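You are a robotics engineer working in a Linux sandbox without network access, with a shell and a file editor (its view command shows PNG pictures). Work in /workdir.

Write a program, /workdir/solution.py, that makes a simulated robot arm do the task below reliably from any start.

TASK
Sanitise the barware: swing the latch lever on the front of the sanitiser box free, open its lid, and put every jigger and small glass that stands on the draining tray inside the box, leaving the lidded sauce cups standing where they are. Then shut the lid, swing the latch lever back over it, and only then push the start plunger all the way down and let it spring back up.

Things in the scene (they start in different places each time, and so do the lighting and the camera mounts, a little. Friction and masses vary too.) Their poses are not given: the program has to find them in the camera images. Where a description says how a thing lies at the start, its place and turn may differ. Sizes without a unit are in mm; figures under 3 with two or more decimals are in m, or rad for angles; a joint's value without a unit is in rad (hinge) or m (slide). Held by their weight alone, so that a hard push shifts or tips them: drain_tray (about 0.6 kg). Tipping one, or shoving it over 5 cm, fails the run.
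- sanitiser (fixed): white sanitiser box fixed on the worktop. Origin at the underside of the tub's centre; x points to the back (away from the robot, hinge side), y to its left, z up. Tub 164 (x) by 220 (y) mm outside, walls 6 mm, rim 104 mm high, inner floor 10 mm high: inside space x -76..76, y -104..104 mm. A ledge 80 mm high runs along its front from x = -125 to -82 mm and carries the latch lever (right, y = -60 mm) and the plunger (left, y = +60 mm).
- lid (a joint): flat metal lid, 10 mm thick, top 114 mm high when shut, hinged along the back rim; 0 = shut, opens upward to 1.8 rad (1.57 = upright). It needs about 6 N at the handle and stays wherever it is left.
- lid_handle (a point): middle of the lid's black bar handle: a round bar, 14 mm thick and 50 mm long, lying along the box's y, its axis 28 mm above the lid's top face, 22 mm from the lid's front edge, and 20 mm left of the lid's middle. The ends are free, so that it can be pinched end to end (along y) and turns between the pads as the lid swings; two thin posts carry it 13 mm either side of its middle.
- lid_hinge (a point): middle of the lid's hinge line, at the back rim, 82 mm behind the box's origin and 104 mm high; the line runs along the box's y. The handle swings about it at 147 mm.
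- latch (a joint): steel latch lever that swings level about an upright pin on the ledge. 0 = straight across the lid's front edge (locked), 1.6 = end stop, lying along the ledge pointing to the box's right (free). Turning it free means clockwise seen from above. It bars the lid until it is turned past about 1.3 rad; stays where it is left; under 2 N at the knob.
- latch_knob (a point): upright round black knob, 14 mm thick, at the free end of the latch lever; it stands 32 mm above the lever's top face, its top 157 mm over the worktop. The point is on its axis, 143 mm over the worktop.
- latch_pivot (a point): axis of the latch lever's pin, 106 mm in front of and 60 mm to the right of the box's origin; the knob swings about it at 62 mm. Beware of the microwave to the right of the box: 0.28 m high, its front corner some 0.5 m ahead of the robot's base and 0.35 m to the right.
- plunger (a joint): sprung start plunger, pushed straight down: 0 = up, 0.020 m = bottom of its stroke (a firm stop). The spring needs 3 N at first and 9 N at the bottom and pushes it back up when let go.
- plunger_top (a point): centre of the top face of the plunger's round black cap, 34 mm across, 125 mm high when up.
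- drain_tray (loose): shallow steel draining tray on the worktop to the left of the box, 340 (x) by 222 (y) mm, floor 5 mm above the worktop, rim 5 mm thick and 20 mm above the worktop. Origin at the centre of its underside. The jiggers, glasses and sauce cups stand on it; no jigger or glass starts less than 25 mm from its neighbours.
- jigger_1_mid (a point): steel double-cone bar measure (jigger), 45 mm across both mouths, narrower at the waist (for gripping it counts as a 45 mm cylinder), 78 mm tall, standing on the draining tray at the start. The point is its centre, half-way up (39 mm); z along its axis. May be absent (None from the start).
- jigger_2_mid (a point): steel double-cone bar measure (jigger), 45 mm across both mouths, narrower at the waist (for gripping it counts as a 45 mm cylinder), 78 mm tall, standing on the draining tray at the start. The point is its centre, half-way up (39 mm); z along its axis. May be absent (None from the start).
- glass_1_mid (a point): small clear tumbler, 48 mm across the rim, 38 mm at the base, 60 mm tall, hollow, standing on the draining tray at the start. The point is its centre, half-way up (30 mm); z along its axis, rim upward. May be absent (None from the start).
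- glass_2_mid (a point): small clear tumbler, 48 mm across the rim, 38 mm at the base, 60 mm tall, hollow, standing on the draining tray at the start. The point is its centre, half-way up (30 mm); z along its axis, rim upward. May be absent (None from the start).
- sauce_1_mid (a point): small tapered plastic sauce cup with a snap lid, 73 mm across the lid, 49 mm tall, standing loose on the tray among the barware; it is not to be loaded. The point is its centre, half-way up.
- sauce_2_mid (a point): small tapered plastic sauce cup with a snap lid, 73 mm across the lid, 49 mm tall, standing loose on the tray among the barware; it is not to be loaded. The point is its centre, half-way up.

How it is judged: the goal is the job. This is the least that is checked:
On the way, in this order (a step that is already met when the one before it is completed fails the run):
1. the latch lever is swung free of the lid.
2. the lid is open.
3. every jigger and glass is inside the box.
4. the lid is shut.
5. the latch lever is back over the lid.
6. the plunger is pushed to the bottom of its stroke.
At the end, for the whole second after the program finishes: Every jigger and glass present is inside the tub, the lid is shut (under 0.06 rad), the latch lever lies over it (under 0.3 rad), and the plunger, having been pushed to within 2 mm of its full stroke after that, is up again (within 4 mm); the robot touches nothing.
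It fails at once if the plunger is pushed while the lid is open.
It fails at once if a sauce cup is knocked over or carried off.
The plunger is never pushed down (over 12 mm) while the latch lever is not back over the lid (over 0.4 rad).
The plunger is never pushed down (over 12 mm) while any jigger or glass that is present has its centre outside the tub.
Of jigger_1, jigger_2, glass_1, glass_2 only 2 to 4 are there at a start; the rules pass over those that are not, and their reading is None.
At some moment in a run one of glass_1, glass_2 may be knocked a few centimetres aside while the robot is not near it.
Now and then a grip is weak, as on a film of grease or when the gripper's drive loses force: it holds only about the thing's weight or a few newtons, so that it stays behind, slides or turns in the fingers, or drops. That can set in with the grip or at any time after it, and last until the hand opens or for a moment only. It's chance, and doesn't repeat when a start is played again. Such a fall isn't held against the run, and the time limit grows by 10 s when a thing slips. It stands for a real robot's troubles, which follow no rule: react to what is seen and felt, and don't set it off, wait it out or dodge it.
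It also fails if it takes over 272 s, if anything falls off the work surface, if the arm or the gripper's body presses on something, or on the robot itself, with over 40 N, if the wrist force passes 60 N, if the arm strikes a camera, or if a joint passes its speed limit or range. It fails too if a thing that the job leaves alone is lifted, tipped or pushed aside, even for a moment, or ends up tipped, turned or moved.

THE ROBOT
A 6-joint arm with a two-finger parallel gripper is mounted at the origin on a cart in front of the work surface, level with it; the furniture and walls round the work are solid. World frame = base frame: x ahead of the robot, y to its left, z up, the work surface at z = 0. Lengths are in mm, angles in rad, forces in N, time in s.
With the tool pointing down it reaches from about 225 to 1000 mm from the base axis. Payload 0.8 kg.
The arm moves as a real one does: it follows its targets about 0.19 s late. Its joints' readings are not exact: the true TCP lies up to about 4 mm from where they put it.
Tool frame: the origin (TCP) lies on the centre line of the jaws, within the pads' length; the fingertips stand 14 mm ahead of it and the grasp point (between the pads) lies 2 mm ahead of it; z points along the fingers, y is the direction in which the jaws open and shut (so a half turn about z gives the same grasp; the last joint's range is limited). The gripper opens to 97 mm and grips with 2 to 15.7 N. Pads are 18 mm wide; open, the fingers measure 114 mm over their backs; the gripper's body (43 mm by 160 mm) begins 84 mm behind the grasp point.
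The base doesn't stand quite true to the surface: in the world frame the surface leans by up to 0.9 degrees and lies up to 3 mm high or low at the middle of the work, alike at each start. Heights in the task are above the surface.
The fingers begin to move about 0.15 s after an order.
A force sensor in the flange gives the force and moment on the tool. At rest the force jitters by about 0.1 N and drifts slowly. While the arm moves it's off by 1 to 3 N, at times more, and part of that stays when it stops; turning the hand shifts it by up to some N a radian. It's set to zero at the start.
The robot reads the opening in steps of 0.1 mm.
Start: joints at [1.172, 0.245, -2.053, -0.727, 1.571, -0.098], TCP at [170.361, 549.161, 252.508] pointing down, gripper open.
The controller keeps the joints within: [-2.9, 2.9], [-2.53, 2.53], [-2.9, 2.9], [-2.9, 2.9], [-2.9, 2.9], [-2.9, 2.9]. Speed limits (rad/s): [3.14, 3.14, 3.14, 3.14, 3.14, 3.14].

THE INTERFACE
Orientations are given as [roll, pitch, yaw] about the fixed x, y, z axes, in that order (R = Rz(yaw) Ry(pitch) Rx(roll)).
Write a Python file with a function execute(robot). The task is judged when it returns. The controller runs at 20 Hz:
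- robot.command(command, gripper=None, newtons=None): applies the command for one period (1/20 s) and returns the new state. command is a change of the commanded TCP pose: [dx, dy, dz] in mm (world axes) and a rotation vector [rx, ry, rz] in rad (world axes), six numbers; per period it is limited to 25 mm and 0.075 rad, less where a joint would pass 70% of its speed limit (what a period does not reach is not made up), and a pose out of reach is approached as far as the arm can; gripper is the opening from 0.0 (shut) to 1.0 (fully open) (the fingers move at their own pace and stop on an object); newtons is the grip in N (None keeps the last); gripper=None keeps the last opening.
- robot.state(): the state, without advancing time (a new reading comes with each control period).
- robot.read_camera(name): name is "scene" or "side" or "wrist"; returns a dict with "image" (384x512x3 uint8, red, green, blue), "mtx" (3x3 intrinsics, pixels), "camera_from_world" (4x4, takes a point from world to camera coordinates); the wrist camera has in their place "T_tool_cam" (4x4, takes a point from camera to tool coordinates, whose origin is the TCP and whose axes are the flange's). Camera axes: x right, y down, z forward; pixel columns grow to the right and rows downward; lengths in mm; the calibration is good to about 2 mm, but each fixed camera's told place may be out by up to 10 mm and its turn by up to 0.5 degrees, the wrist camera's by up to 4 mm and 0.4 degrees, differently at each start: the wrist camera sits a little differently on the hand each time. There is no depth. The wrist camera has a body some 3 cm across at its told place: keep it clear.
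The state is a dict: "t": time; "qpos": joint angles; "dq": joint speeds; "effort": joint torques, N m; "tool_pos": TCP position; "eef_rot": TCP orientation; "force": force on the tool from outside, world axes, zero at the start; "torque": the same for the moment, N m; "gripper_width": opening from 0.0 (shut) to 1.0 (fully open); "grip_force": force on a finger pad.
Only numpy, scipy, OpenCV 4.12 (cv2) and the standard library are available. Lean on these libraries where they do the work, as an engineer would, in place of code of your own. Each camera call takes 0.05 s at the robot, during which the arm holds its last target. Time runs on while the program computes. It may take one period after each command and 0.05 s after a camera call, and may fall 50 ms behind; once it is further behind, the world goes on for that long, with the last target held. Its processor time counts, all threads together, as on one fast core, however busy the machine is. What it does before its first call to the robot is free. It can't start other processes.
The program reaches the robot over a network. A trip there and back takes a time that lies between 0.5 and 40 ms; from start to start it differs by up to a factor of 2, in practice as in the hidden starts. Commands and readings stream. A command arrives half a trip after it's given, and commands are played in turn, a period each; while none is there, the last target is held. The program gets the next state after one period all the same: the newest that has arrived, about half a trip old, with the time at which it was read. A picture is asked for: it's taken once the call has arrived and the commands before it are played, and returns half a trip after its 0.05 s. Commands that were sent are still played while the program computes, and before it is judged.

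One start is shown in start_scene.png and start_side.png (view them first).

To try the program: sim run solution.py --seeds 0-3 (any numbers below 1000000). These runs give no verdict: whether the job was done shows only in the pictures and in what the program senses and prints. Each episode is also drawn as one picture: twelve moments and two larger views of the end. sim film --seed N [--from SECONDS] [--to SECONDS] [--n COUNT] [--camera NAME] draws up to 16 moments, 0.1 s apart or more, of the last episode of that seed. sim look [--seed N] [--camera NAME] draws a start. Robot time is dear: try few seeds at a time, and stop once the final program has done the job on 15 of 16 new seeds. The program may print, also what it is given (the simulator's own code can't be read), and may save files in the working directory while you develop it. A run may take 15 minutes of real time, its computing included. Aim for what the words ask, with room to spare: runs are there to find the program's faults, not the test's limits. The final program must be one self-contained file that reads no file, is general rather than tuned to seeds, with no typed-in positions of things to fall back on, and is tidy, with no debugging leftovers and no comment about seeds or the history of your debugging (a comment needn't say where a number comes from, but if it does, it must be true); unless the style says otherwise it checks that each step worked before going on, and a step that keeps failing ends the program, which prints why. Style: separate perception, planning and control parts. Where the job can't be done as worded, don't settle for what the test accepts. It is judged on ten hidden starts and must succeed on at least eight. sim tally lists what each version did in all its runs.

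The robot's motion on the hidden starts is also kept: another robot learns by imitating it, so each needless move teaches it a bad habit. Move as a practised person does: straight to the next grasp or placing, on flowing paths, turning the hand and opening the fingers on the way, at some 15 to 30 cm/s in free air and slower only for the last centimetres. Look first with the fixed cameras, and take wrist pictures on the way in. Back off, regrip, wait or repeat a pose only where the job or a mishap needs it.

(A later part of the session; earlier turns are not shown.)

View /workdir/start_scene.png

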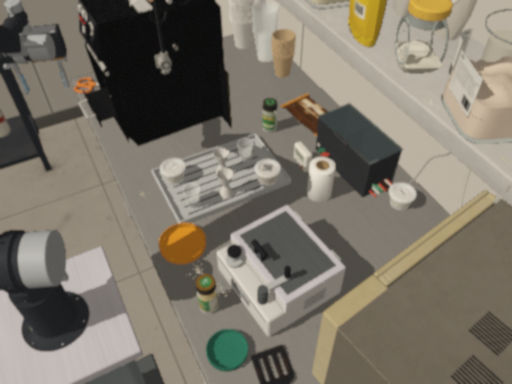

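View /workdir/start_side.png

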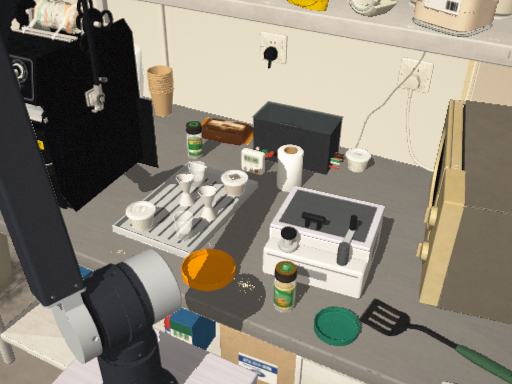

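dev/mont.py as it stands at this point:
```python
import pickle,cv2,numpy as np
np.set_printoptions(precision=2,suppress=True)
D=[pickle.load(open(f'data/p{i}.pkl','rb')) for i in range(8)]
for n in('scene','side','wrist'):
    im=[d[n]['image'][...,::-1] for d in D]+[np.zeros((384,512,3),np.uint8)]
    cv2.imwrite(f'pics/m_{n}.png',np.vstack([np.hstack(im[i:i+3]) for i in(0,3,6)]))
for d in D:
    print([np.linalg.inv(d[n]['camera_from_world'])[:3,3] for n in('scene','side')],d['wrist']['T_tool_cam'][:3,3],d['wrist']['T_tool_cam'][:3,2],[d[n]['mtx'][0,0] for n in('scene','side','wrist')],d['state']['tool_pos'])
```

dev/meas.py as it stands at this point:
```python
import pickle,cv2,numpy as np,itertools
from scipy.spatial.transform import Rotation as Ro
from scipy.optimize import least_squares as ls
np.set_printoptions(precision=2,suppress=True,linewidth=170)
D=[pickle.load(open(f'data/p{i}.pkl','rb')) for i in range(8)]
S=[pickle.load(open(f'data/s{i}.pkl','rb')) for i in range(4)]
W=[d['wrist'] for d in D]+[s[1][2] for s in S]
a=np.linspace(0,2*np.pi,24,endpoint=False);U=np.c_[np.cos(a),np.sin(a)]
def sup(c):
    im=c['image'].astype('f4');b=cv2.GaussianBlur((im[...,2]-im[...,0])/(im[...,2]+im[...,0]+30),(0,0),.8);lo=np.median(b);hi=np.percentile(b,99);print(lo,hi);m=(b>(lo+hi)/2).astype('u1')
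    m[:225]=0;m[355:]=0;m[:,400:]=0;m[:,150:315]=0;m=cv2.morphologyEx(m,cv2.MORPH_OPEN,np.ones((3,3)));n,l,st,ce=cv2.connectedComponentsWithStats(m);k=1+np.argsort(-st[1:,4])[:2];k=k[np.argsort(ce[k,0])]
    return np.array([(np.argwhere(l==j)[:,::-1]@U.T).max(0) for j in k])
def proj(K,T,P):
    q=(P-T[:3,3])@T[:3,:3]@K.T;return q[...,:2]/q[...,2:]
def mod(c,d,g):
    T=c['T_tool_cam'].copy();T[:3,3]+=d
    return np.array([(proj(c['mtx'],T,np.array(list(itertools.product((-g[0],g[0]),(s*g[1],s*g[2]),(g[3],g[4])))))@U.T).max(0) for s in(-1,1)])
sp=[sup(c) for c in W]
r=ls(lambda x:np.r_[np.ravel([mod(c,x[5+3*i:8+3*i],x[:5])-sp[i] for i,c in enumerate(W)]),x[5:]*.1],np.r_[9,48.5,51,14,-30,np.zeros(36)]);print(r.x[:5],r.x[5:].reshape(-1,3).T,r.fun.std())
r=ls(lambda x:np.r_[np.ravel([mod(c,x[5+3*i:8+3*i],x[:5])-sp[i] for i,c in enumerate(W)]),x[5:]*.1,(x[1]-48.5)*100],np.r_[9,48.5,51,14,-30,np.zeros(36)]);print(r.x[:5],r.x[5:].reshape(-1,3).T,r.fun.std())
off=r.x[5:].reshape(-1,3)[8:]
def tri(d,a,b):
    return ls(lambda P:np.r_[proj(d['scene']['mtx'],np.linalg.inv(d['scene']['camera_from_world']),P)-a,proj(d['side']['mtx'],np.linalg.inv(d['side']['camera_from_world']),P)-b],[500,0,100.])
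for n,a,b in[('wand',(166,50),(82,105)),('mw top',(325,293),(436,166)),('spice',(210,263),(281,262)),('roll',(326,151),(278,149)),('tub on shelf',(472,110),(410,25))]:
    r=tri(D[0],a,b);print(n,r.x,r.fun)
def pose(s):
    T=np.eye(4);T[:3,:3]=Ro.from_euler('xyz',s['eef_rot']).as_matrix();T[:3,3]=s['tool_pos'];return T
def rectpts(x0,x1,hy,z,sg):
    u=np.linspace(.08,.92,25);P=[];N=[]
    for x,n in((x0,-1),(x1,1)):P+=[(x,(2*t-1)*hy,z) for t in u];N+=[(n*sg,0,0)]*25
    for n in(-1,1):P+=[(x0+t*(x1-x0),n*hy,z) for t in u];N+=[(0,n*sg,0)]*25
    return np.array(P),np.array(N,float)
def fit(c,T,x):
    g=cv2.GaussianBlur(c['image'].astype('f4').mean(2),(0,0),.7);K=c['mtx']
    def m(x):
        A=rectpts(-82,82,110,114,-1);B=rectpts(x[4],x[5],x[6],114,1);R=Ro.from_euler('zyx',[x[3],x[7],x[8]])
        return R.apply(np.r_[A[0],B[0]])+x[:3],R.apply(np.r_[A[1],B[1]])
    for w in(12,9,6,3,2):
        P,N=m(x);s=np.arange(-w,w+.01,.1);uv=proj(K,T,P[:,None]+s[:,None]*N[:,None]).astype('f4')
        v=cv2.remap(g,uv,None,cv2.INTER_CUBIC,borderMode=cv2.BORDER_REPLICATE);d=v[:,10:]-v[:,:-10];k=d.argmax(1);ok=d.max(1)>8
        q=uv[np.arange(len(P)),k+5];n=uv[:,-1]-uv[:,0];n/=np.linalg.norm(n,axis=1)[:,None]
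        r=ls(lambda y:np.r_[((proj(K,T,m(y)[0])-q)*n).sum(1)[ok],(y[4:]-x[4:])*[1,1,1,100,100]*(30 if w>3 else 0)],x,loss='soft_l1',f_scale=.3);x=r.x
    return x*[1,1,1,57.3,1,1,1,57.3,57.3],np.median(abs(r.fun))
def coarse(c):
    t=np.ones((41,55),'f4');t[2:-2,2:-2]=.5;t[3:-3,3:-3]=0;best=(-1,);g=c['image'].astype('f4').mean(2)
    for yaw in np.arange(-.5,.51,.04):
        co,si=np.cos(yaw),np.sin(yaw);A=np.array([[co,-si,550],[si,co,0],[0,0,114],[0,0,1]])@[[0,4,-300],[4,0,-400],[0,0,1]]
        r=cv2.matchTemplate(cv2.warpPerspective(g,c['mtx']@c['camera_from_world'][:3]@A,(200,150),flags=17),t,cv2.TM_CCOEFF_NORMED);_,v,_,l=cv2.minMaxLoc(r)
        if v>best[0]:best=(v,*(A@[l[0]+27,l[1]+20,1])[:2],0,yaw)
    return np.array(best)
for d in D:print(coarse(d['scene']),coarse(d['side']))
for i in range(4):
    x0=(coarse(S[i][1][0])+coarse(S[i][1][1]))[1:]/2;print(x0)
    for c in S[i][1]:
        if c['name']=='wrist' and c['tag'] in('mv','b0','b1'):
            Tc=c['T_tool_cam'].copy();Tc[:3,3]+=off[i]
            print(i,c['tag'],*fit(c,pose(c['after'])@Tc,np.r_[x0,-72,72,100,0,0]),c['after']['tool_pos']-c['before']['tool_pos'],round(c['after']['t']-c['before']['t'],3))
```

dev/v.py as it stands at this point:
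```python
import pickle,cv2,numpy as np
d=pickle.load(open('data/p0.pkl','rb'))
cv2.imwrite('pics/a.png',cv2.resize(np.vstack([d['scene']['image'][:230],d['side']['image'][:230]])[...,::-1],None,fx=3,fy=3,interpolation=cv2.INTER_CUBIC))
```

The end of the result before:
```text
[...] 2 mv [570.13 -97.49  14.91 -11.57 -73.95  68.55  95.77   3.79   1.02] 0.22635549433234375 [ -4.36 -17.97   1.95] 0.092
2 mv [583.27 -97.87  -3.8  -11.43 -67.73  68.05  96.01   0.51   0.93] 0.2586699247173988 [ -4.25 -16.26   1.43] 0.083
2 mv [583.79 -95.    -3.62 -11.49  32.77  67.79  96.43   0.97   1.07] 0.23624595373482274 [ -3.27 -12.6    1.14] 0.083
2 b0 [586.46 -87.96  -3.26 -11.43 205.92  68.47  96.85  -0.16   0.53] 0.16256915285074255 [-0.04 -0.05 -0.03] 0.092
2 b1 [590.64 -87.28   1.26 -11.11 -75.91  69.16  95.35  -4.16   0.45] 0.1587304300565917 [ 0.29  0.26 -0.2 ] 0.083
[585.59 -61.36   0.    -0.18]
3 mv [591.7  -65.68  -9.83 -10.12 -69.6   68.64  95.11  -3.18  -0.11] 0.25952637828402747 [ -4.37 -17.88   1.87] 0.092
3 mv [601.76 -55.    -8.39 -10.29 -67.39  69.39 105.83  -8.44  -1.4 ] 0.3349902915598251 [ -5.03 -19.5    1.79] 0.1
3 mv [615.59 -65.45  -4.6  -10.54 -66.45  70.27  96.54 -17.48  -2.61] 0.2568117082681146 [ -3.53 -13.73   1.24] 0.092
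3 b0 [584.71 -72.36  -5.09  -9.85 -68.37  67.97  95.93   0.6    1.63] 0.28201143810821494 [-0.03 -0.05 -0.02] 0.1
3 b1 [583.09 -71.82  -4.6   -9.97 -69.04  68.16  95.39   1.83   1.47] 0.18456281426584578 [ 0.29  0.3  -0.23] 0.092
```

```bash
cd /workdir; mkdir -p src; cat > src/a_model.py <<'E'
"""Load the barware into the sanitiser, lock it and start it.

The file has five parts: models of the things and of the hand, perception,
planning, control, and the job that ties them together.  Units: mm, rad, N, s.
"""
import itertools
from collections import deque
from dataclasses import dataclass

import cv2
import numpy as np
from scipy.optimize import least_squares
from scipy.spatial.transform import Rotation


class StepFailed(Exception):
    """A step of the job cannot be completed; the message says why."""


# =============================================================================
# Models
# =============================================================================

UP = np.array([0.0, 0.0, 1.0])


def heading(yaw):
    """Level unit vector(s) at the given yaw."""
    return np.stack([np.cos(yaw), np.sin(yaw), np.zeros_like(yaw, float)], -1)


@dataclass
class Frame:
    """A level frame standing on the worktop."""
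    origin: np.ndarray
    yaw: float

    @property
    def axes(self):
        return np.array([heading(self.yaw), heading(self.yaw + np.pi / 2), UP])

    def world(self, points):
        return np.asarray(points, float) @ self.axes + self.origin

    def local(self, points):
        return (np.asarray(points, float) - self.origin) @ self.axes.T


@dataclass(frozen=True)
class Kind:
    """A sort of vessel, as a cone frustum."""
    name: str
    rim_radius: float
    foot_radius: float
    height: float


JIGGER = Kind("jigger", 22.5, 22.5, 78.0)
GLASS = Kind("glass", 24.0, 19.0, 60.0)
SAUCE = Kind("sauce cup", 36.5, 36.5, 49.0)

# The sanitiser, in its own frame.
LID_HALF = (82.0, 110.0)
PANEL_HALF = (68.0, 96.0)           # dark panel within the lid's white border
LID_TOP = 114.0
TUB_HALF = (76.0, 104.0)
TUB_FLOOR = 10.0
HINGE = np.array([82.0, 0.0, 104.0])
HANDLE = np.array([-60.0, 20.0, 142.0])
HANDLE_LENGTH = 50.0
BAR_RADIUS = 7.0                    # of the handle and of the latch knob
LATCH_PIVOT = np.array([-106.0, -60.0, 0.0])
LATCH_ARM = 62.0
KNOB_TOP = 157.0
PLUNGER_TOP = np.array([-106.0, 60.0, 125.0])
PLUNGER_RADIUS = 17.0
PLUNGER_STROKE = 20.0

# The tray, in its own frame.
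TRAY_HALF = (170.0, 111.0)
TRAY_FLOOR = 5.0
TRAY_RIM = 20.0
GROOVES_Y = 28.0 * np.arange(-3, 4)
GROOVE_HALF = (135.0, 2.5)

# The hand, in the tool frame.
FULL_OPENING = 97.0
FINGER_THICKNESS = 8.5
FINGER_HALF_WIDTH = 9.0
FINGERTIP = 14.0
PALM = -82.0
PAD_SEEN = ((-8.3, 8.3), (48.5, 51.3), (-38.1, 10.7))   # blue part of an open pad


def on_lid(points, angle):
    """Where points of the shut lid (box frame) lie when it is open by `angle`."""
    return Rotation.from_euler("y", angle).apply(np.asarray(points) - HINGE) + HINGE


def knob_at(angle, height):
    """Point on the latch knob's axis (box frame) at a latch angle."""
    return LATCH_PIVOT + LATCH_ARM * heading(-angle) + height * UP


def corners(xs, ys, zs):
    return np.array(list(itertools.product(xs, ys, zs)), float)


E
cat > src/b_percep.py <<'E'
# =============================================================================
# Perception
# =============================================================================

class View:
    """A calibrated picture in log brightness; NaN wherever nothing is seen."""

    def __init__(self, image, mtx, camera_from_world):
        self.image = image
        self.matrix = mtx @ camera_from_world[:3]
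        self.eye = np.linalg.inv(camera_from_world)[:3, 3]
        grey = cv2.cvtColor(image.astype(np.float32), cv2.COLOR_RGB2GRAY)
        self.grey = np.log(grey + 40)

    def project(self, points):
        uvw = points @ self.matrix[:, :3].T + self.matrix[:, 3]
        return uvw[..., :2] / uvw[..., 2:]

    def hide(self, points):
        """Blank out the convex body spanned by world points."""
        hull = cv2.convexHull(np.round(self.project(points)).astype(np.int32))
        cv2.fillConvexPoly(self.grey, hull, float("nan"))

    def sample(self, points):
        """Brightness at an (n, m, 3) array of world points."""
        return cv2.remap(self.grey, self.project(points).astype(np.float32), None,
                         cv2.INTER_LINEAR, borderValue=float("nan"))

    def flatten(self, grid, height):
        """The picture as it lies on a level plane, `height` above the grid."""
        return cv2.warpPerspective(self.grey, self.matrix @ grid.matrix(height), grid.size,
                                   flags=cv2.INTER_LINEAR | cv2.WARP_INVERSE_MAP,
                                   borderValue=float("nan"))


class Grid:
    """Square cells centred on a frame: columns along its x, rows along its y."""

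    def __init__(self, frame, half, step):
        self.frame, self.step = frame, step
        self.middle = np.round(np.asarray(half) / step).astype(int)
        self.size = tuple(int(n) for n in 2 * self.middle + 1)

    def matrix(self, height):
        """4x3 map from (column, row, 1) to homogeneous world coordinates."""
        corner = self.frame.world([*(-self.middle * self.step), height])
        return np.vstack([np.c_[self.frame.axes[:2].T * self.step, corner], [0, 0, 1]])

    def point(self, cell, height):
        return self.matrix(height)[:3] @ [*cell, 1]


def calibrate_wrist_camera(shot):
    """Correct the told T_tool_cam so that the open hand's pads fall where they are seen."""
    told = shot["T_tool_cam"]
    red, _, blue = cv2.split(shot["image"].astype(np.float32))
    blueness = cv2.GaussianBlur((blue - red) / (blue + red + 30), (0, 0), 0.8)
    mask = (blueness > np.percentile(blueness, [50, 99]).mean()).astype(np.uint8)
    mask = cv2.morphologyEx(mask, cv2.MORPH_OPEN, np.ones((3, 3)))
    view = View(shot["image"], shot["mtx"], np.linalg.inv(told))
    directions = heading(np.linspace(0, 2 * np.pi, 24, endpoint=False))[:, :2].T
    pads = [corners(*PAD_SEEN) * [1, side, 1] for side in (-1, 1)]
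    extents = []
    for pad in pads:
        near = np.zeros_like(mask)
        cv2.fillConvexPoly(near, cv2.convexHull(view.project(pad).astype(np.int32)), 1)
        near = cv2.dilate(near, np.ones((35, 35)))
        count, labels, stats, _ = cv2.connectedComponentsWithStats(mask & near)
        if count < 2:
            return told
        pixels = np.argwhere(labels == 1 + stats[1:, cv2.CC_STAT_AREA].argmax())[:, ::-1]
        extents.append((pixels @ directions).max(0))

    def misfit(shift):
        return np.ravel([(view.project(pad - shift) @ directions).max(0) - extent
                         for pad, extent in zip(pads, extents)])

    shift = least_squares(misfit, np.zeros(3), loss="soft_l1").x
    corrected = told.copy()
    corrected[:3, 3] += shift
    return corrected if np.linalg.norm(shift) < 9 else told


# --- Box and tray ------------------------------------------------------------

def rectangle_edges(half, height, brighter, y=0.0, spacing=7.0):
    """Points round a level rectangle, with normals towards the brighter side
    (`brighter` is +1 for outside, -1 for inside), as rows of six numbers."""
    rows = []
    for side in (-1, 1):
        rows += [(side * half[0], y + v, height, side * brighter, 0, 0)
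                 for v in np.arange(2.5 - half[1], half[1] - 2, spacing)]
        rows += [(u, y + side * half[1], height, 0, side * brighter, 0)
                 for u in np.arange(2.5 - half[0], half[0] - 2, spacing)]
    return np.array(rows)


LID_EDGES = np.vstack([rectangle_edges(PANEL_HALF, LID_TOP, 1),
                       rectangle_edges(LID_HALF, LID_TOP, -1, spacing=14.0)])
TRAY_EDGES = np.vstack([rectangle_edges(TRAY_HALF, TRAY_RIM, -1, spacing=10.0)]
                       + [rectangle_edges(GROOVE_HALF, TRAY_FLOOR, 1, y, 25.0) for y in GROOVES_Y])


def lid_pattern(x, y):
    return (abs(x) > PANEL_HALF[0]) | (abs(y) > PANEL_HALF[1])


def tray_pattern(x, y):
    groove = (abs(y[..., None] - GROOVES_Y).min(-1) < GROOVE_HALF[1]) & (abs(x) < GROOVE_HALF[0])
    return ~groove


def find_pattern(views, pattern, half, height, step, yaws, detail=None):
    """Rough frame of a level bright-and-dark pattern anywhere on the worktop, by
    correlation in the fixed views.  `detail` keeps only marks finer than that size."""
    fine = np.meshgrid(*(np.arange(-h + 0.5, h) for h in half))
    template = cv2.resize(pattern(*fine).astype(np.float32), None, fx=1 / step, fy=1 / step,
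                          interpolation=cv2.INTER_AREA)
    best_score, best = -1.0, None
    for yaw in yaws:
        grid = Grid(Frame(np.array([550.0, 0.0, 0.0]), yaw), (340, 520), step)
        score = 0
        for view in views:
            flat = np.nan_to_num(view.flatten(grid, height), nan=5.0)
            if detail:
                flat = np.clip(flat - cv2.GaussianBlur(flat, (0, 0), detail / step), -0.06, 0.03)
            match = cv2.matchTemplate(flat, template, cv2.TM_CCOEFF_NORMED)
            slack = cv2.dilate(match, np.ones((3, 3)))      # the two cameras disagree a little
            score = score + cv2.blur(slack, (3, 3)) / len(views)
        _, peak, _, cell = cv2.minMaxLoc(score)
        if peak > best_score:
            centre = np.add(cell, (np.array(template.shape[::-1]) - 1) / 2)
            best_score, best = peak, Frame(grid.point(centre, 0), yaw)
    return best, best_score


def fit_frame(views, edges, frame, reaches):
    """Refine a frame by pulling its model's edges onto those in the pictures, looking
    `reaches` far in turn.  Returns it with the share of the edges that then agree."""
    for reach in reaches:
        offsets = np.arange(-reach - 1, reach + 1.1, 0.25)
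        found = []
        for view in views:
            lines = frame.world(edges[:, None, :3] + offsets[:, None] * edges[:, None, 3:])
            profile = np.exp(view.sample(lines))
            rise = profile[:, 8:] - profile[:, :-8]
            seen = np.nan_to_num(rise.max(1)) > 5
            pixels = view.project(lines[seen, rise[seen].argmax(1) + 4])
            along = np.cross(edges[seen, 3:], UP) @ frame.axes
            tangent = view.project(lines[seen, 0] + along) - view.project(lines[seen, 0])
            normal = tangent[:, ::-1] * [1, -1] / np.linalg.norm(tangent, axis=1, keepdims=True)
            found.append((view, edges[seen, :3], pixels, normal))
        if sum(len(points) for _, points, _, _ in found) < 20:
            return frame, 0.0

        def misfit(pose):
            trial = Frame(pose[:3], pose[3])
            errors = [((view.project(trial.world(points)) - pixels) * normal).sum(1)
                      for view, points, pixels, normal in found]
            return np.concatenate(errors)

        fit = least_squares(misfit, [*frame.origin, frame.yaw], x_scale=[1, 1, 1, 0.01],
                            loss="cauchy", f_scale=reach / 4, max_nfev=8)
        frame = Frame(fit.x[:3], fit.x[3])
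    return frame, np.sum(abs(fit.fun) < 1.5) / (len(edges) * len(views))


# --- Standing vessels --------------------------------------------------------

RIM_SAMPLES = 40


def rim_evidence(view, grid, kind, floor):
    """For a vessel standing on each cell: how much of its rim shows as a bright
    line (0..1), and how much of the rim is in sight (0..1)."""
    radius = (kind.rim_radius - 0.7) / grid.step
    margin = int(radius) + 2
    wide = Grid(grid.frame, (grid.middle + margin) * grid.step, grid.step)
    flat = cv2.GaussianBlur(view.flatten(wide, floor + kind.height), (5, 5), 0.7)
    xx, xy, yy = (cv2.Sobel(flat, -1, *order, scale=0.25) for order in ((2, 0), (1, 1), (0, 2)))
    visible = np.isfinite(xx + xy + yy).astype(np.float32)
    xx, xy, yy = (cv2.patchNaNs(d, 0) for d in (xx, xy, yy))
    columns, rows = grid.size
    shown, in_sight = np.zeros((2, rows, columns), np.float32)
    for angle in np.linspace(0, np.pi, RIM_SAMPLES // 2, endpoint=False):
        c, s = float(np.cos(angle)), float(np.sin(angle))
        across = c * c * xx + 2 * c * s * xy + s * s * yy
        askew = c * s * (yy - xx) + (c * c - s * s) * xy
        ridge = np.clip((-across - 2 * abs(askew)) / 0.012, 0, 1)
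        for side in (-radius, radius):
            left, top = margin + round(side * c), margin + round(side * s)
            shown += ridge[top:top + rows, left:left + columns]
            in_sight += visible[top:top + rows, left:left + columns]
    return shown / RIM_SAMPLES, in_sight / RIM_SAMPLES


def rim_scores(views, grid, kind, floor):
    """Share of the rim in sight that shows, over all views; little sight scores low."""
    shown, in_sight = np.sum([rim_evidence(view, grid, kind, floor) for view in views], 0)
    return shown / np.maximum(in_sight, 0.75)


E
cat > dev/t1.py <<'E'
import pickle,time
exec(open('src/a_model.py').read()+open('src/b_percep.py').read())
cv2.setNumThreads(1)
np.set_printoptions(precision=2,suppress=True,linewidth=170)
def fx(c):return View(c['image'],c['mtx'],c['camera_from_world'])
def pose(s):
    T=np.eye(4);T[:3,:3]=Rotation.from_euler('xyz',s['eef_rot']).as_matrix();T[:3,3]=s['tool_pos'];return T
def coarse(vs):
    t=time.time();b=find_pattern(vs,lid_pattern,LID_HALF,LID_TOP,6,np.arange(-.48,.5,.08));t1=time.time()
    r=find_pattern(vs,tray_pattern,(160,104),TRAY_FLOOR,4,np.arange(-.3,.31,.04),6);print(b,r,t1-t,time.time()-t1);return b[0],r[0]
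for i in range(8):
    d=pickle.load(open(f'data/p{i}.pkl','rb'));coarse([fx(d['scene']),fx(d['side'])]);print((calibrate_wrist_camera(d['wrist'])-d['wrist']['T_tool_cam'])[:3,3])
o=[]
for i in range(4):
    log,pics=pickle.load(open(f'data/s{i}.pkl','rb'));b,tr=coarse([fx(pics[0]),fx(pics[1])]);Tc=calibrate_wrist_camera(pics[2]);row=[];vs=[]
    for c in pics[3:]:
        if c['name']!='wrist':continue
        T=pose(c['after']);a,e=c['before'],c['after'];T[:3,3]+=(a['tool_pos']-e['tool_pos'])*.05/(e['t']-a['t'])
        v=View(c['image'],c['mtx'],np.linalg.inv(T@Tc));w=e['gripper_width']*48.5
        for s in(-1,1):v.hide(corners((-10,10),(s*(w-1),s*(w+10)),(-82,15))@T[:3,:3].T+T[:3,3])
        t=time.time()
        f=fit_frame([v],TRAY_EDGES,tr,(13,6,2)) if c['tag'][0]=='t' else fit_frame([v],LID_EDGES,b,(18,6,2))
        print(c['tag'],f,round(time.time()-t,3))
        if c['tag']=='t0':tr=f[0]
        if c['tag'][0]=='t':vs.append(v)
    g=Grid(tr,(150,90),1)
    for k in(GLASS,JIGGER,SAUCE):
      for V in(vs[:1],vs):
        t=time.time();s=rim_scores(V,g,k,5);row.append(s.T[::-1,::-1].copy());pk=[]
        for j in range(7):
            _,p,_,c=cv2.minMaxLoc(s);pk.append((round(p,2),c));cv2.circle(s,c,30,0,-1)
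        print(k.name,len(V),pk,round(time.time()-t,3))
    o.append(np.hstack(row))
cv2.imwrite('pics/a.png',np.vstack(o)*255)
E
python3 dev/t1.py | sed 's/np.float64//g;s/Frame(origin=array//g'
```

```text
(([572.26, -85.75,   0.  ]), yaw=(-0.23999999999999994)), 0.6616612076759338) (([513.49, 274.79,   0.  ]), yaw=(-0.02000000000000013)), 0.30614280700683594) 0.03605461120605469 0.11080312728881836
[ 3.46 -2.41  0.83]
(([582.86, -60.  ,   0.  ]), yaw=(-0.15999999999999992)), 0.7420470714569092) (([527.08, 245.59,   0.  ]), yaw=(0.01999999999999985)), 0.41404038667678833) 0.03133893013000488 0.1359424591064453
[ 4.02 -1.7  -0.74]
(([ 552.3 , -127.26,    0.  ]), yaw=(0.16000000000000014)), 0.6867673397064209) (([520.29, 214.64,   0.  ]), yaw=(-0.02000000000000013)), 0.3050534129142761) 0.03911185264587402 0.12551212310791016
[2.98 1.49 0.27]
(([ 544., -162.,    0.]), yaw=(1.1102230246251565e-16)), 0.8120841979980469) (([524.53, 226.55,   0.  ]), yaw=(-0.02000000000000013)), 0.525941014289856) 0.040726661682128906 0.13458871841430664
[ 1.09 -1.31  1.36]
(([ 533.75, -100.7 ,    0.  ]), yaw=(-0.15999999999999992)), 0.8313953876495361) (([512.61, 230.79,   0.  ]), yaw=(-0.02000000000000013)), 0.4722912013530731) 0.03795623779296875 0.14588427543640137
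[ 0.72 -1.23 -3.5 ]
(([ 589.22, -111.49,    0.  ]), yaw=(-0.0799999999999999)), 0.8392798900604248) (([531.72, 213.68,   0.  ]), yaw=(0.01999999999999985)), 0.5585871934890747) 0.03823089599609375 0.13081026077270508
[ 1.46 -2.42  2.64]
(([569.1 , -69.94,   0.  ]), yaw=(-0.15999999999999992)), 0.8267118334770203) (([516.77, 238.71,   0.  ]), yaw=(-0.02000000000000013)), 0.3936198651790619) 0.035246849060058594 0.13007521629333496
[ 1.55 -0.05  0.36]
(([602.62, -94.51,   0.  ]), yaw=(-0.0799999999999999)), 0.7993050813674927) (([523.88, 205.52,   0.  ]), yaw=(0.01999999999999985)), 0.370821088552475) 0.0462031364440918 0.1178445816040039
[-1.47 -2.19 -2.17]
(([ 552.3 , -127.26,    0.  ]), yaw=(0.16000000000000014)), 0.6867673397064209) (([520.29, 214.64,   0.  ]), yaw=(-0.02000000000000013)), 0.3050534129142761) 0.043248891830444336 0.1389012336730957
t0 (([526.67, 201.73, -11.78]), yaw=(-0.0056325582417826375)), (0.4928571428571429)) 0.023
t1 (([521.51, 203.05,   1.1 ]), yaw=(-0.005498182564770973)), (0.4714285714285714)) 0.026
t2 (([522.04, 202.62,   2.49]), yaw=(-0.005580103401011934)), (0.48214285714285715)) 0.027
mv (([ 553.82, -123.  ,   14.46]), yaw=(0.17317443893616297)), (0.41216216216216217)) 0.019
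mv (([ 557.49, -127.1 ,   -5.53]), yaw=(0.17319788799635324)), (0.8108108108108109)) 0.02
mv (([ 557.89, -125.97,   -5.18]), yaw=(0.1725109117934369)), (0.8513513513513513)) 0.019
b0 (([ 558.28, -124.41,   -4.72]), yaw=(0.17169284538650506)), (0.8513513513513513)) 0.018
b1 (([ 558.87, -123.91,   -4.02]), yaw=(0.1724784283881074)), (0.8175675675675675)) 0.022
shut (([ 558.58, -123.92,   -3.62]), yaw=(0.1703224506192211)), (0.7364864864864865)) 0.014
glass 1 [(1.0, (261, 109)), (0.74, (68, 109)), (0.55, (162, 97)), (0.52, (9, 179)), (0.33, (110, 143)), (0.32, (265, 42)), (0.32, (104, 101))] 0.017
glass 3 [(0.74, (261, 109)), (0.61, (162, 97)), (0.48, (17, 171)), (0.32, (43, 26)), (0.31, (68, 109)), (0.29, (216, 97)), (0.26, (93, 162))] 0.039
jigger 1 [(0.96, (255, 110)), (0.63, (71, 109)), (0.55, (161, 98)), (0.53, (15, 176)), (0.32, (106, 46)), (0.32, (112, 125)), (0.31, (259, 45))] 0.016
jigger 3 [(0.79, (256, 109)), (0.52, (160, 92)), (0.51, (15, 176)), (0.35, (69, 111)), (0.32, (52, 10)), (0.27, (248, 161)), (0.26, (215, 95))] 0.045
sauce cup 1 [(0.86, (160, 95)), (0.41, (7, 180)), (0.38, (258, 98)), (0.36, (227, 114)), (0.35, (91, 106)), (0.34, (269, 180)), (0.34, (50, 107))] 0.021
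sauce cup 3 [(0.74, (160, 95)), (0.32, (8, 180)), (0.29, (252, 112)), (0.29, (41, 11)), (0.28, (29, 53)), (0.25, (91, 112)), (0.25, (270, 179))] 0.065
(([ 544., -162.,    0.]), yaw=(1.1102230246251565e-16)), 0.8120841979980469) (([524.53, 226.55,   0.  ]), yaw=(-0.02000000000000013)), 0.525941014289856) 0.08581137657165527 0.11473250389099121
t0 (([519.94, 231.52,  -3.17]), yaw=(-0.003773139292114049)), (0.6178571428571429)) 0.025
t1 (([511.24, 231.5 ,   0.18]), yaw=(-0.007079880429888468)), (0.5428571428571428)) 0.019
t2 (([513.26, 231.24,   2.45]), yaw=(-0.007641404314297049)), (0.5678571428571428)) 0.025
mv (([ 549.1 , -165.37,   -9.6 ]), yaw=(0.02610794318997114)), (0.31756756756756754)) 0.021
mv (([ 549.22, -161.92,   -7.48]), yaw=(0.024028560995492138)), (0.581081081081081)) 0.022
mv (([ 549.49, -160.77,   -6.36]), yaw=(0.024384356616340943)), (0.831081081081081)) 0.022
b0 (([ 549.76, -160.31,   -5.94]), yaw=(0.024329533267917522)), (0.831081081081081)) 0.019
b1 (([ 550.61, -159.62,   -4.79]), yaw=(0.026189912763712866)), (0.7094594594594594)) 0.021
shut (([ 550.38, -159.59,   -4.61]), yaw=(0.024808893740554224)), (0.7364864864864865)) 0.02
glass 1 [(0.84, (273, 25)), (0.82, (185, 69)), (0.81, (104, 115)), (0.62, (21, 144)), (0.54, (274, 145)), (0.4, (229, 15)), (0.39, (64, 20))] 0.018
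glass 3 [(0.79, (274, 25)), (0.78, (184, 70)), (0.51, (275, 143)), (0.5, (21, 144)), (0.46, (104, 115)), (0.37, (58, 29)), (0.31, (46, 121))] 0.046
jigger 1 [(0.91, (183, 70)), (0.88, (267, 28)), (0.78, (106, 114)), (0.6, (27, 142)), (0.54, (267, 143)), (0.42, (67, 24)), (0.38, (225, 18))] 0.014
jigger 3 [(0.62, (67, 23)), (0.62, (183, 69)), (0.59, (26, 140)), (0.58, (267, 27)), (0.58, (105, 114)), (0.39, (268, 139)), (0.34, (1, 19))] 0.041
sauce cup 1 [(0.63, (20, 144)), (0.61, (275, 147)), (0.37, (269, 33)), (0.37, (112, 127)), (0.35, (40, 9)), (0.34, (40, 71)), (0.33, (111, 58))] 0.019
sauce cup 3 [(0.63, (19, 143)), (0.6, (276, 146)), (0.3, (269, 32)), (0.3, (44, 25)), (0.28, (85, 121)), (0.26, (198, 69)), (0.25, (223, 31))] 0.055
(([572.26, -85.75,   0.  ]), yaw=(-0.23999999999999994)), 0.6616612076759338) (([513.49, 274.79,   0.  ]), yaw=(-0.02000000000000013)), 0.30614280700683594) 0.044600725173950195 0.13664650917053223
t0 (([517.39, 287.17, -11.95]), yaw=(-0.014129570952268283)), (0.45714285714285713)) 0.031
t1 (([511.73, 287.57,   0.99]), yaw=(-0.007323808787578992)), (0.36428571428571427)) 0.028
t2 (([511.51, 284.86,  10.08]), yaw=(-0.008643866267378307)), (0.36428571428571427)) 0.026
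mv (([586.53, -92.49,  -6.28]), yaw=(-0.20001435857422692)), (0.6351351351351351)) 0.019
mv (([586.91, -89.71,  -5.62]), yaw=(-0.2018648199685695)), (0.9324324324324325)) 0.019
mv (([587.11, -88.92,  -4.45]), yaw=(-0.20287384410664167)), (0.9054054054054054)) 0.021
b0 (([587.05, -88.73,  -3.57]), yaw=(-0.2035672731818941)), (0.831081081081081)) 0.019
b1 (([588.27, -88.97,  -4.52]), yaw=(-0.19884475102043098)), (0.5608108108108109)) 0.023
shut (([588.21, -89.01,  -4.4 ]), yaw=(-0.19878469122349954)), (0.6283783783783784)) 0.023
glass 1 [(1.0, (272, 83)), (1.0, (176, 82)), (0.81, (147, 2)), (0.51, (56, 74)), (0.37, (95, 10)), (0.36, (29, 112)), (0.36, (217, 104))] 0.017
glass 3 [(0.7, (271, 84)), (0.63, (175, 83)), (0.38, (147, 2)), (0.3, (57, 74)), (0.3, (85, 52)), (0.29, (261, 51)), (0.27, (29, 112))] 0.046
jigger 1 [(0.96, (266, 81)), (0.95, (174, 80)), (0.6, (147, 3)), (0.46, (60, 73)), (0.39, (98, 12)), (0.36, (35, 108)), (0.35, (214, 101))] 0.012
jigger 3 [(0.87, (175, 79)), (0.85, (266, 80)), (0.48, (59, 72)), (0.43, (147, 3)), (0.32, (89, 51)), (0.31, (62, 142)), (0.29, (136, 100))] 0.038
sauce cup 1 [(0.55, (269, 74)), (0.46, (184, 74)), (0.39, (211, 23)), (0.37, (126, 73)), (0.34, (42, 72)), (0.34, (96, 22)), (0.33, (152, 5))] 0.017
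sauce cup 3 [(0.28, (269, 96)), (0.26, (53, 170)), (0.25, (29, 73)), (0.25, (184, 94)), (0.24, (20, 171)), (0.24, (92, 45)), (0.23, (270, 66))] 0.049
(([582.86, -60.  ,   0.  ]), yaw=(-0.15999999999999992)), 0.7420470714569092) (([527.08, 245.59,   0.  ]), yaw=(0.01999999999999985)), 0.41404038667678833) 0.04006004333496094 0.11518359184265137
t0 (([526.05, 244.8 ,  -3.65]), yaw=(0.11548928604247727)), (0.26785714285714285)) 0.025
t1 (([519.04, 242.34,   8.38]), yaw=(0.1461819032415362)), (0.15)) 0.024
t2 (([515.25, 247.1 , -10.97]), yaw=(0.14684939140277198)), (0.18571428571428572)) 0.025
mv (([583.46, -76.94,  -4.99]), yaw=(-0.17618849219157856)), (0.6486486486486487)) 0.021
mv (([583.62, -77.79,  -4.84]), yaw=(-0.17648434455629372)), (0.8716216216216216)) 0.019
mv (([584.65, -75.41,  -4.22]), yaw=(-0.1769755430289205)), (0.8851351351351351)) 0.022
b0 (([585.19, -74.68,  -3.97]), yaw=(-0.17792777911582858)), (0.8851351351351351)) 0.019
b1 (([585.47, -74.16,  -5.04]), yaw=(-0.17539507354059575)), (0.5202702702702703)) 0.02
shut (([585.67, -74.14,  -5.25]), yaw=(-0.1750185511122438)), (0.6283783783783784)) 0.021
glass 1 [(0.94, (37, 101)), (0.91, (36, 24)), (0.91, (158, 45)), (0.8, (141, 133)), (0.57, (135, 100)), (0.47, (258, 18)), (0.46, (282, 115))] 0.013
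glass 3 [(0.79, (36, 25)), (0.78, (141, 134)), (0.56, (37, 101)), (0.47, (158, 45)), (0.45, (254, 13)), (0.45, (283, 113)), (0.3, (135, 100))] 0.036
jigger 1 [(0.95, (41, 27)), (0.9, (140, 131)), (0.87, (157, 47)), (0.85, (42, 100)), (0.51, (135, 99)), (0.47, (247, 20)), (0.46, (272, 114))] 0.011
jigger 3 [(0.76, (42, 101)), (0.7, (158, 48)), (0.55, (45, 22)), (0.55, (141, 130)), (0.4, (252, 19)), (0.39, (270, 110)), (0.33, (135, 98))] 0.031
sauce cup 1 [(0.6, (280, 113)), (0.54, (256, 16)), (0.38, (26, 111)), (0.38, (23, 15)), (0.36, (92, 18)), (0.36, (131, 144)), (0.33, (203, 55))] 0.012
sauce cup 3 [(0.56, (285, 116)), (0.49, (261, 14)), (0.32, (22, 14)), (0.3, (24, 93)), (0.28, (127, 133)), (0.26, (266, 89)), (0.25, (190, 12))] 0.043
[ WARN:0@4.554] global loadsave.cpp:1063 imwrite_ Unsupported depth image for selected encoder is fallbacked to CV_8U.
```

```bash
cd /workdir; cat > dev/t2.py <<'E'
import pickle,time
exec(open('src/a_model.py').read()+open('src/b_percep.py').read())
np.set_printoptions(precision=3,suppress=True,linewidth=170)
def pose(s):
    T=np.eye(4);T[:3,:3]=Rotation.from_euler('xyz',s['eef_rot']).as_matrix();T[:3,3]=s['tool_pos'];return T
B=[(558,-124,-4.7,.172),(550,-160,-5,.024),(587,-89,-4,-.2),(585,-75,-4,-.177)];TR=[(522,202),(513,231),(512,287),(520,245)];o=[]
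for i in range(4):
    log,pics=pickle.load(open(f'data/s{i}.pkl','rb'));Tc=calibrate_wrist_camera(pics[2]);obs=[];b=Frame(np.array(B[i][:3],float),B[i][3])
    for c in pics[3:]:
        if c['name']!='wrist':continue
        T=pose(c['after']);a,e=c['before'],c['after'];vel=(e['tool_pos']-a['tool_pos'])/(e['t']-a['t']);T[:3,3]-=vel*.05
        v=View(c['image'],c['mtx'],np.linalg.inv(T@Tc));w=e['gripper_width']*48.5
        if c['tag']=='t0':o.append((np.exp(v.flatten(Grid(Frame(np.r_[TR[i],0.],0.),(200,130),.5),5))-40).T[::-1,::-1]*1.4)
        if c['tag'][0]=='t':continue
        for s in(-1,1):v.hide(corners((-10,10),(s*(w-1),s*(w+10)),(-82,15))@T[:3,:3].T+T[:3,3])
        f,_=fit_frame([v],LID_EDGES,b,(8,4,2));E=LID_EDGES;off=np.arange(-3,3.01,.1);L=f.world(E[:,None,:3]+off[:,None]*E[:,None,3:]);p=np.exp(v.sample(L));d=np.maximum(np.diff(p,axis=1),0)**2;ok=np.nan_to_num(p[:,-1]-p[:,0])>25
        s=(d*(off[1:]-.05)).sum(1)/(d.sum(1)+1e-9);q=v.project(f.world(E[:,:3]+s[:,None]*E[:,3:]));n=v.project(L[:,-1])-v.project(L[:,0]);n/=np.linalg.norm(n,axis=1)[:,None]
        obs.append((T,vel,c['mtx'],E[ok],q[ok],n[ok]))
    def res(x):
        r=[]
        for T,vel,K,E,q,n in obs:
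            inner=(abs(E[:,0])<69)&(abs(E[:,1])<97)
            P=Rotation.from_euler('zyx',x[3:6]).apply(E[:,:3]+E[:,3:]*x[8])+x[:3]+vel*x[6];M=T@Tc;c=(P-M[:3,3])@M[:3,:3];u=c[:,:2]/c[:,2:];u=u*(1+x[7]*(u**2).sum(1))[:,None]
            r.append(((u*K[0,0]+K[:2,2]-q)*n).sum(1))
        return np.concatenate(r)
    r=least_squares(res,np.r_[B[i],0,0,0,0,0],loss='soft_l1',f_scale=.3);print(r.x,r.fun.std(),np.median(abs(r.fun)))
cv2.imwrite('pics/a.png',np.nan_to_num(np.hstack(o[1:])).clip(0,255).astype('u1'))
E
python3 dev/t2.py
```

View /workdir/pics/a.png

```text
[ 557.995 -123.112   -5.299    0.175    0.003    0.013    0.011    0.013    0.086] 0.6832171616078215 0.4338025645537624
[ 550.457 -158.404   -3.76     0.029   -0.009    0.017    0.007   -0.017    0.038] 0.8643989267198143 0.5578215345232427
[586.201 -86.687  -4.379  -0.197   0.011   0.022   0.005   0.004  -0.123] 0.9540735953308271 0.4767729806400448
[583.219 -73.567  -4.645  -0.174   0.018   0.007   0.014   0.005   0.024] 0.8971494294303067 0.6348848715409313
```

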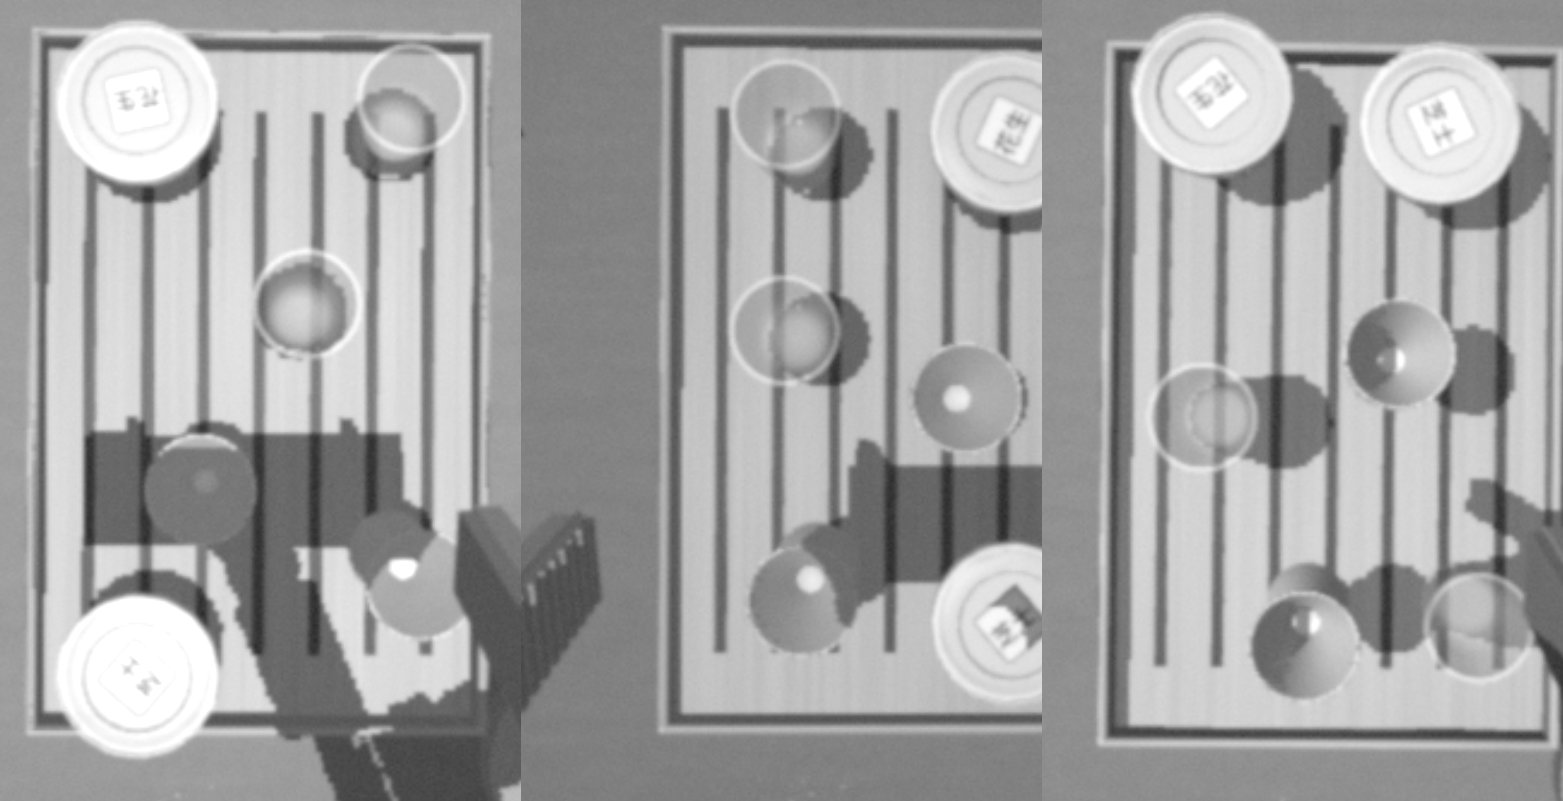

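```bash
cd /workdir; cat > dev/v.py <<'E'
import pickle
exec(open('src/a_model.py').read()+open('src/b_percep.py').read())
o=[]
for i in(3,7):
  d=pickle.load(open(f'data/p{i}.pkl','rb'));r=[]
  for n in('scene','side'):
    c=d[n];v=View(c['image'],c['mtx'],c['camera_from_world']);im=cv2.resize(((c['image'][...,::-1]/255.)**.45*255).astype('u1'),None,fx=2,fy=2)
    def L(a,b,col):p=(v.project(np.array([a,b],float))*2+.5).astype(int);cv2.line(im,tuple(map(int,p[0])),tuple(map(int,p[1])),col,1)
    for x in(350,645):L((x,425,0),(x,425,400),(0,0,255))
    for z in(0,200,400):L((350,425,z),(645,425,z),(0,0,255))
    L((774,-400,406),(774,500,415),(0,255,0))
    L((445,-386,-8),(445,-386,272),(255,0,0));L((445,-386,272),(772,-327,272),(255,0,0));L((500,-350,0),(500,-350,272),(255,0,255))
    r.append(im[:640])
  o.append(np.hstack(r))
cv2.imwrite('pics/a.png',np.vstack(o))
E
python3 dev/v.py
```

View /workdir/pics/a.png

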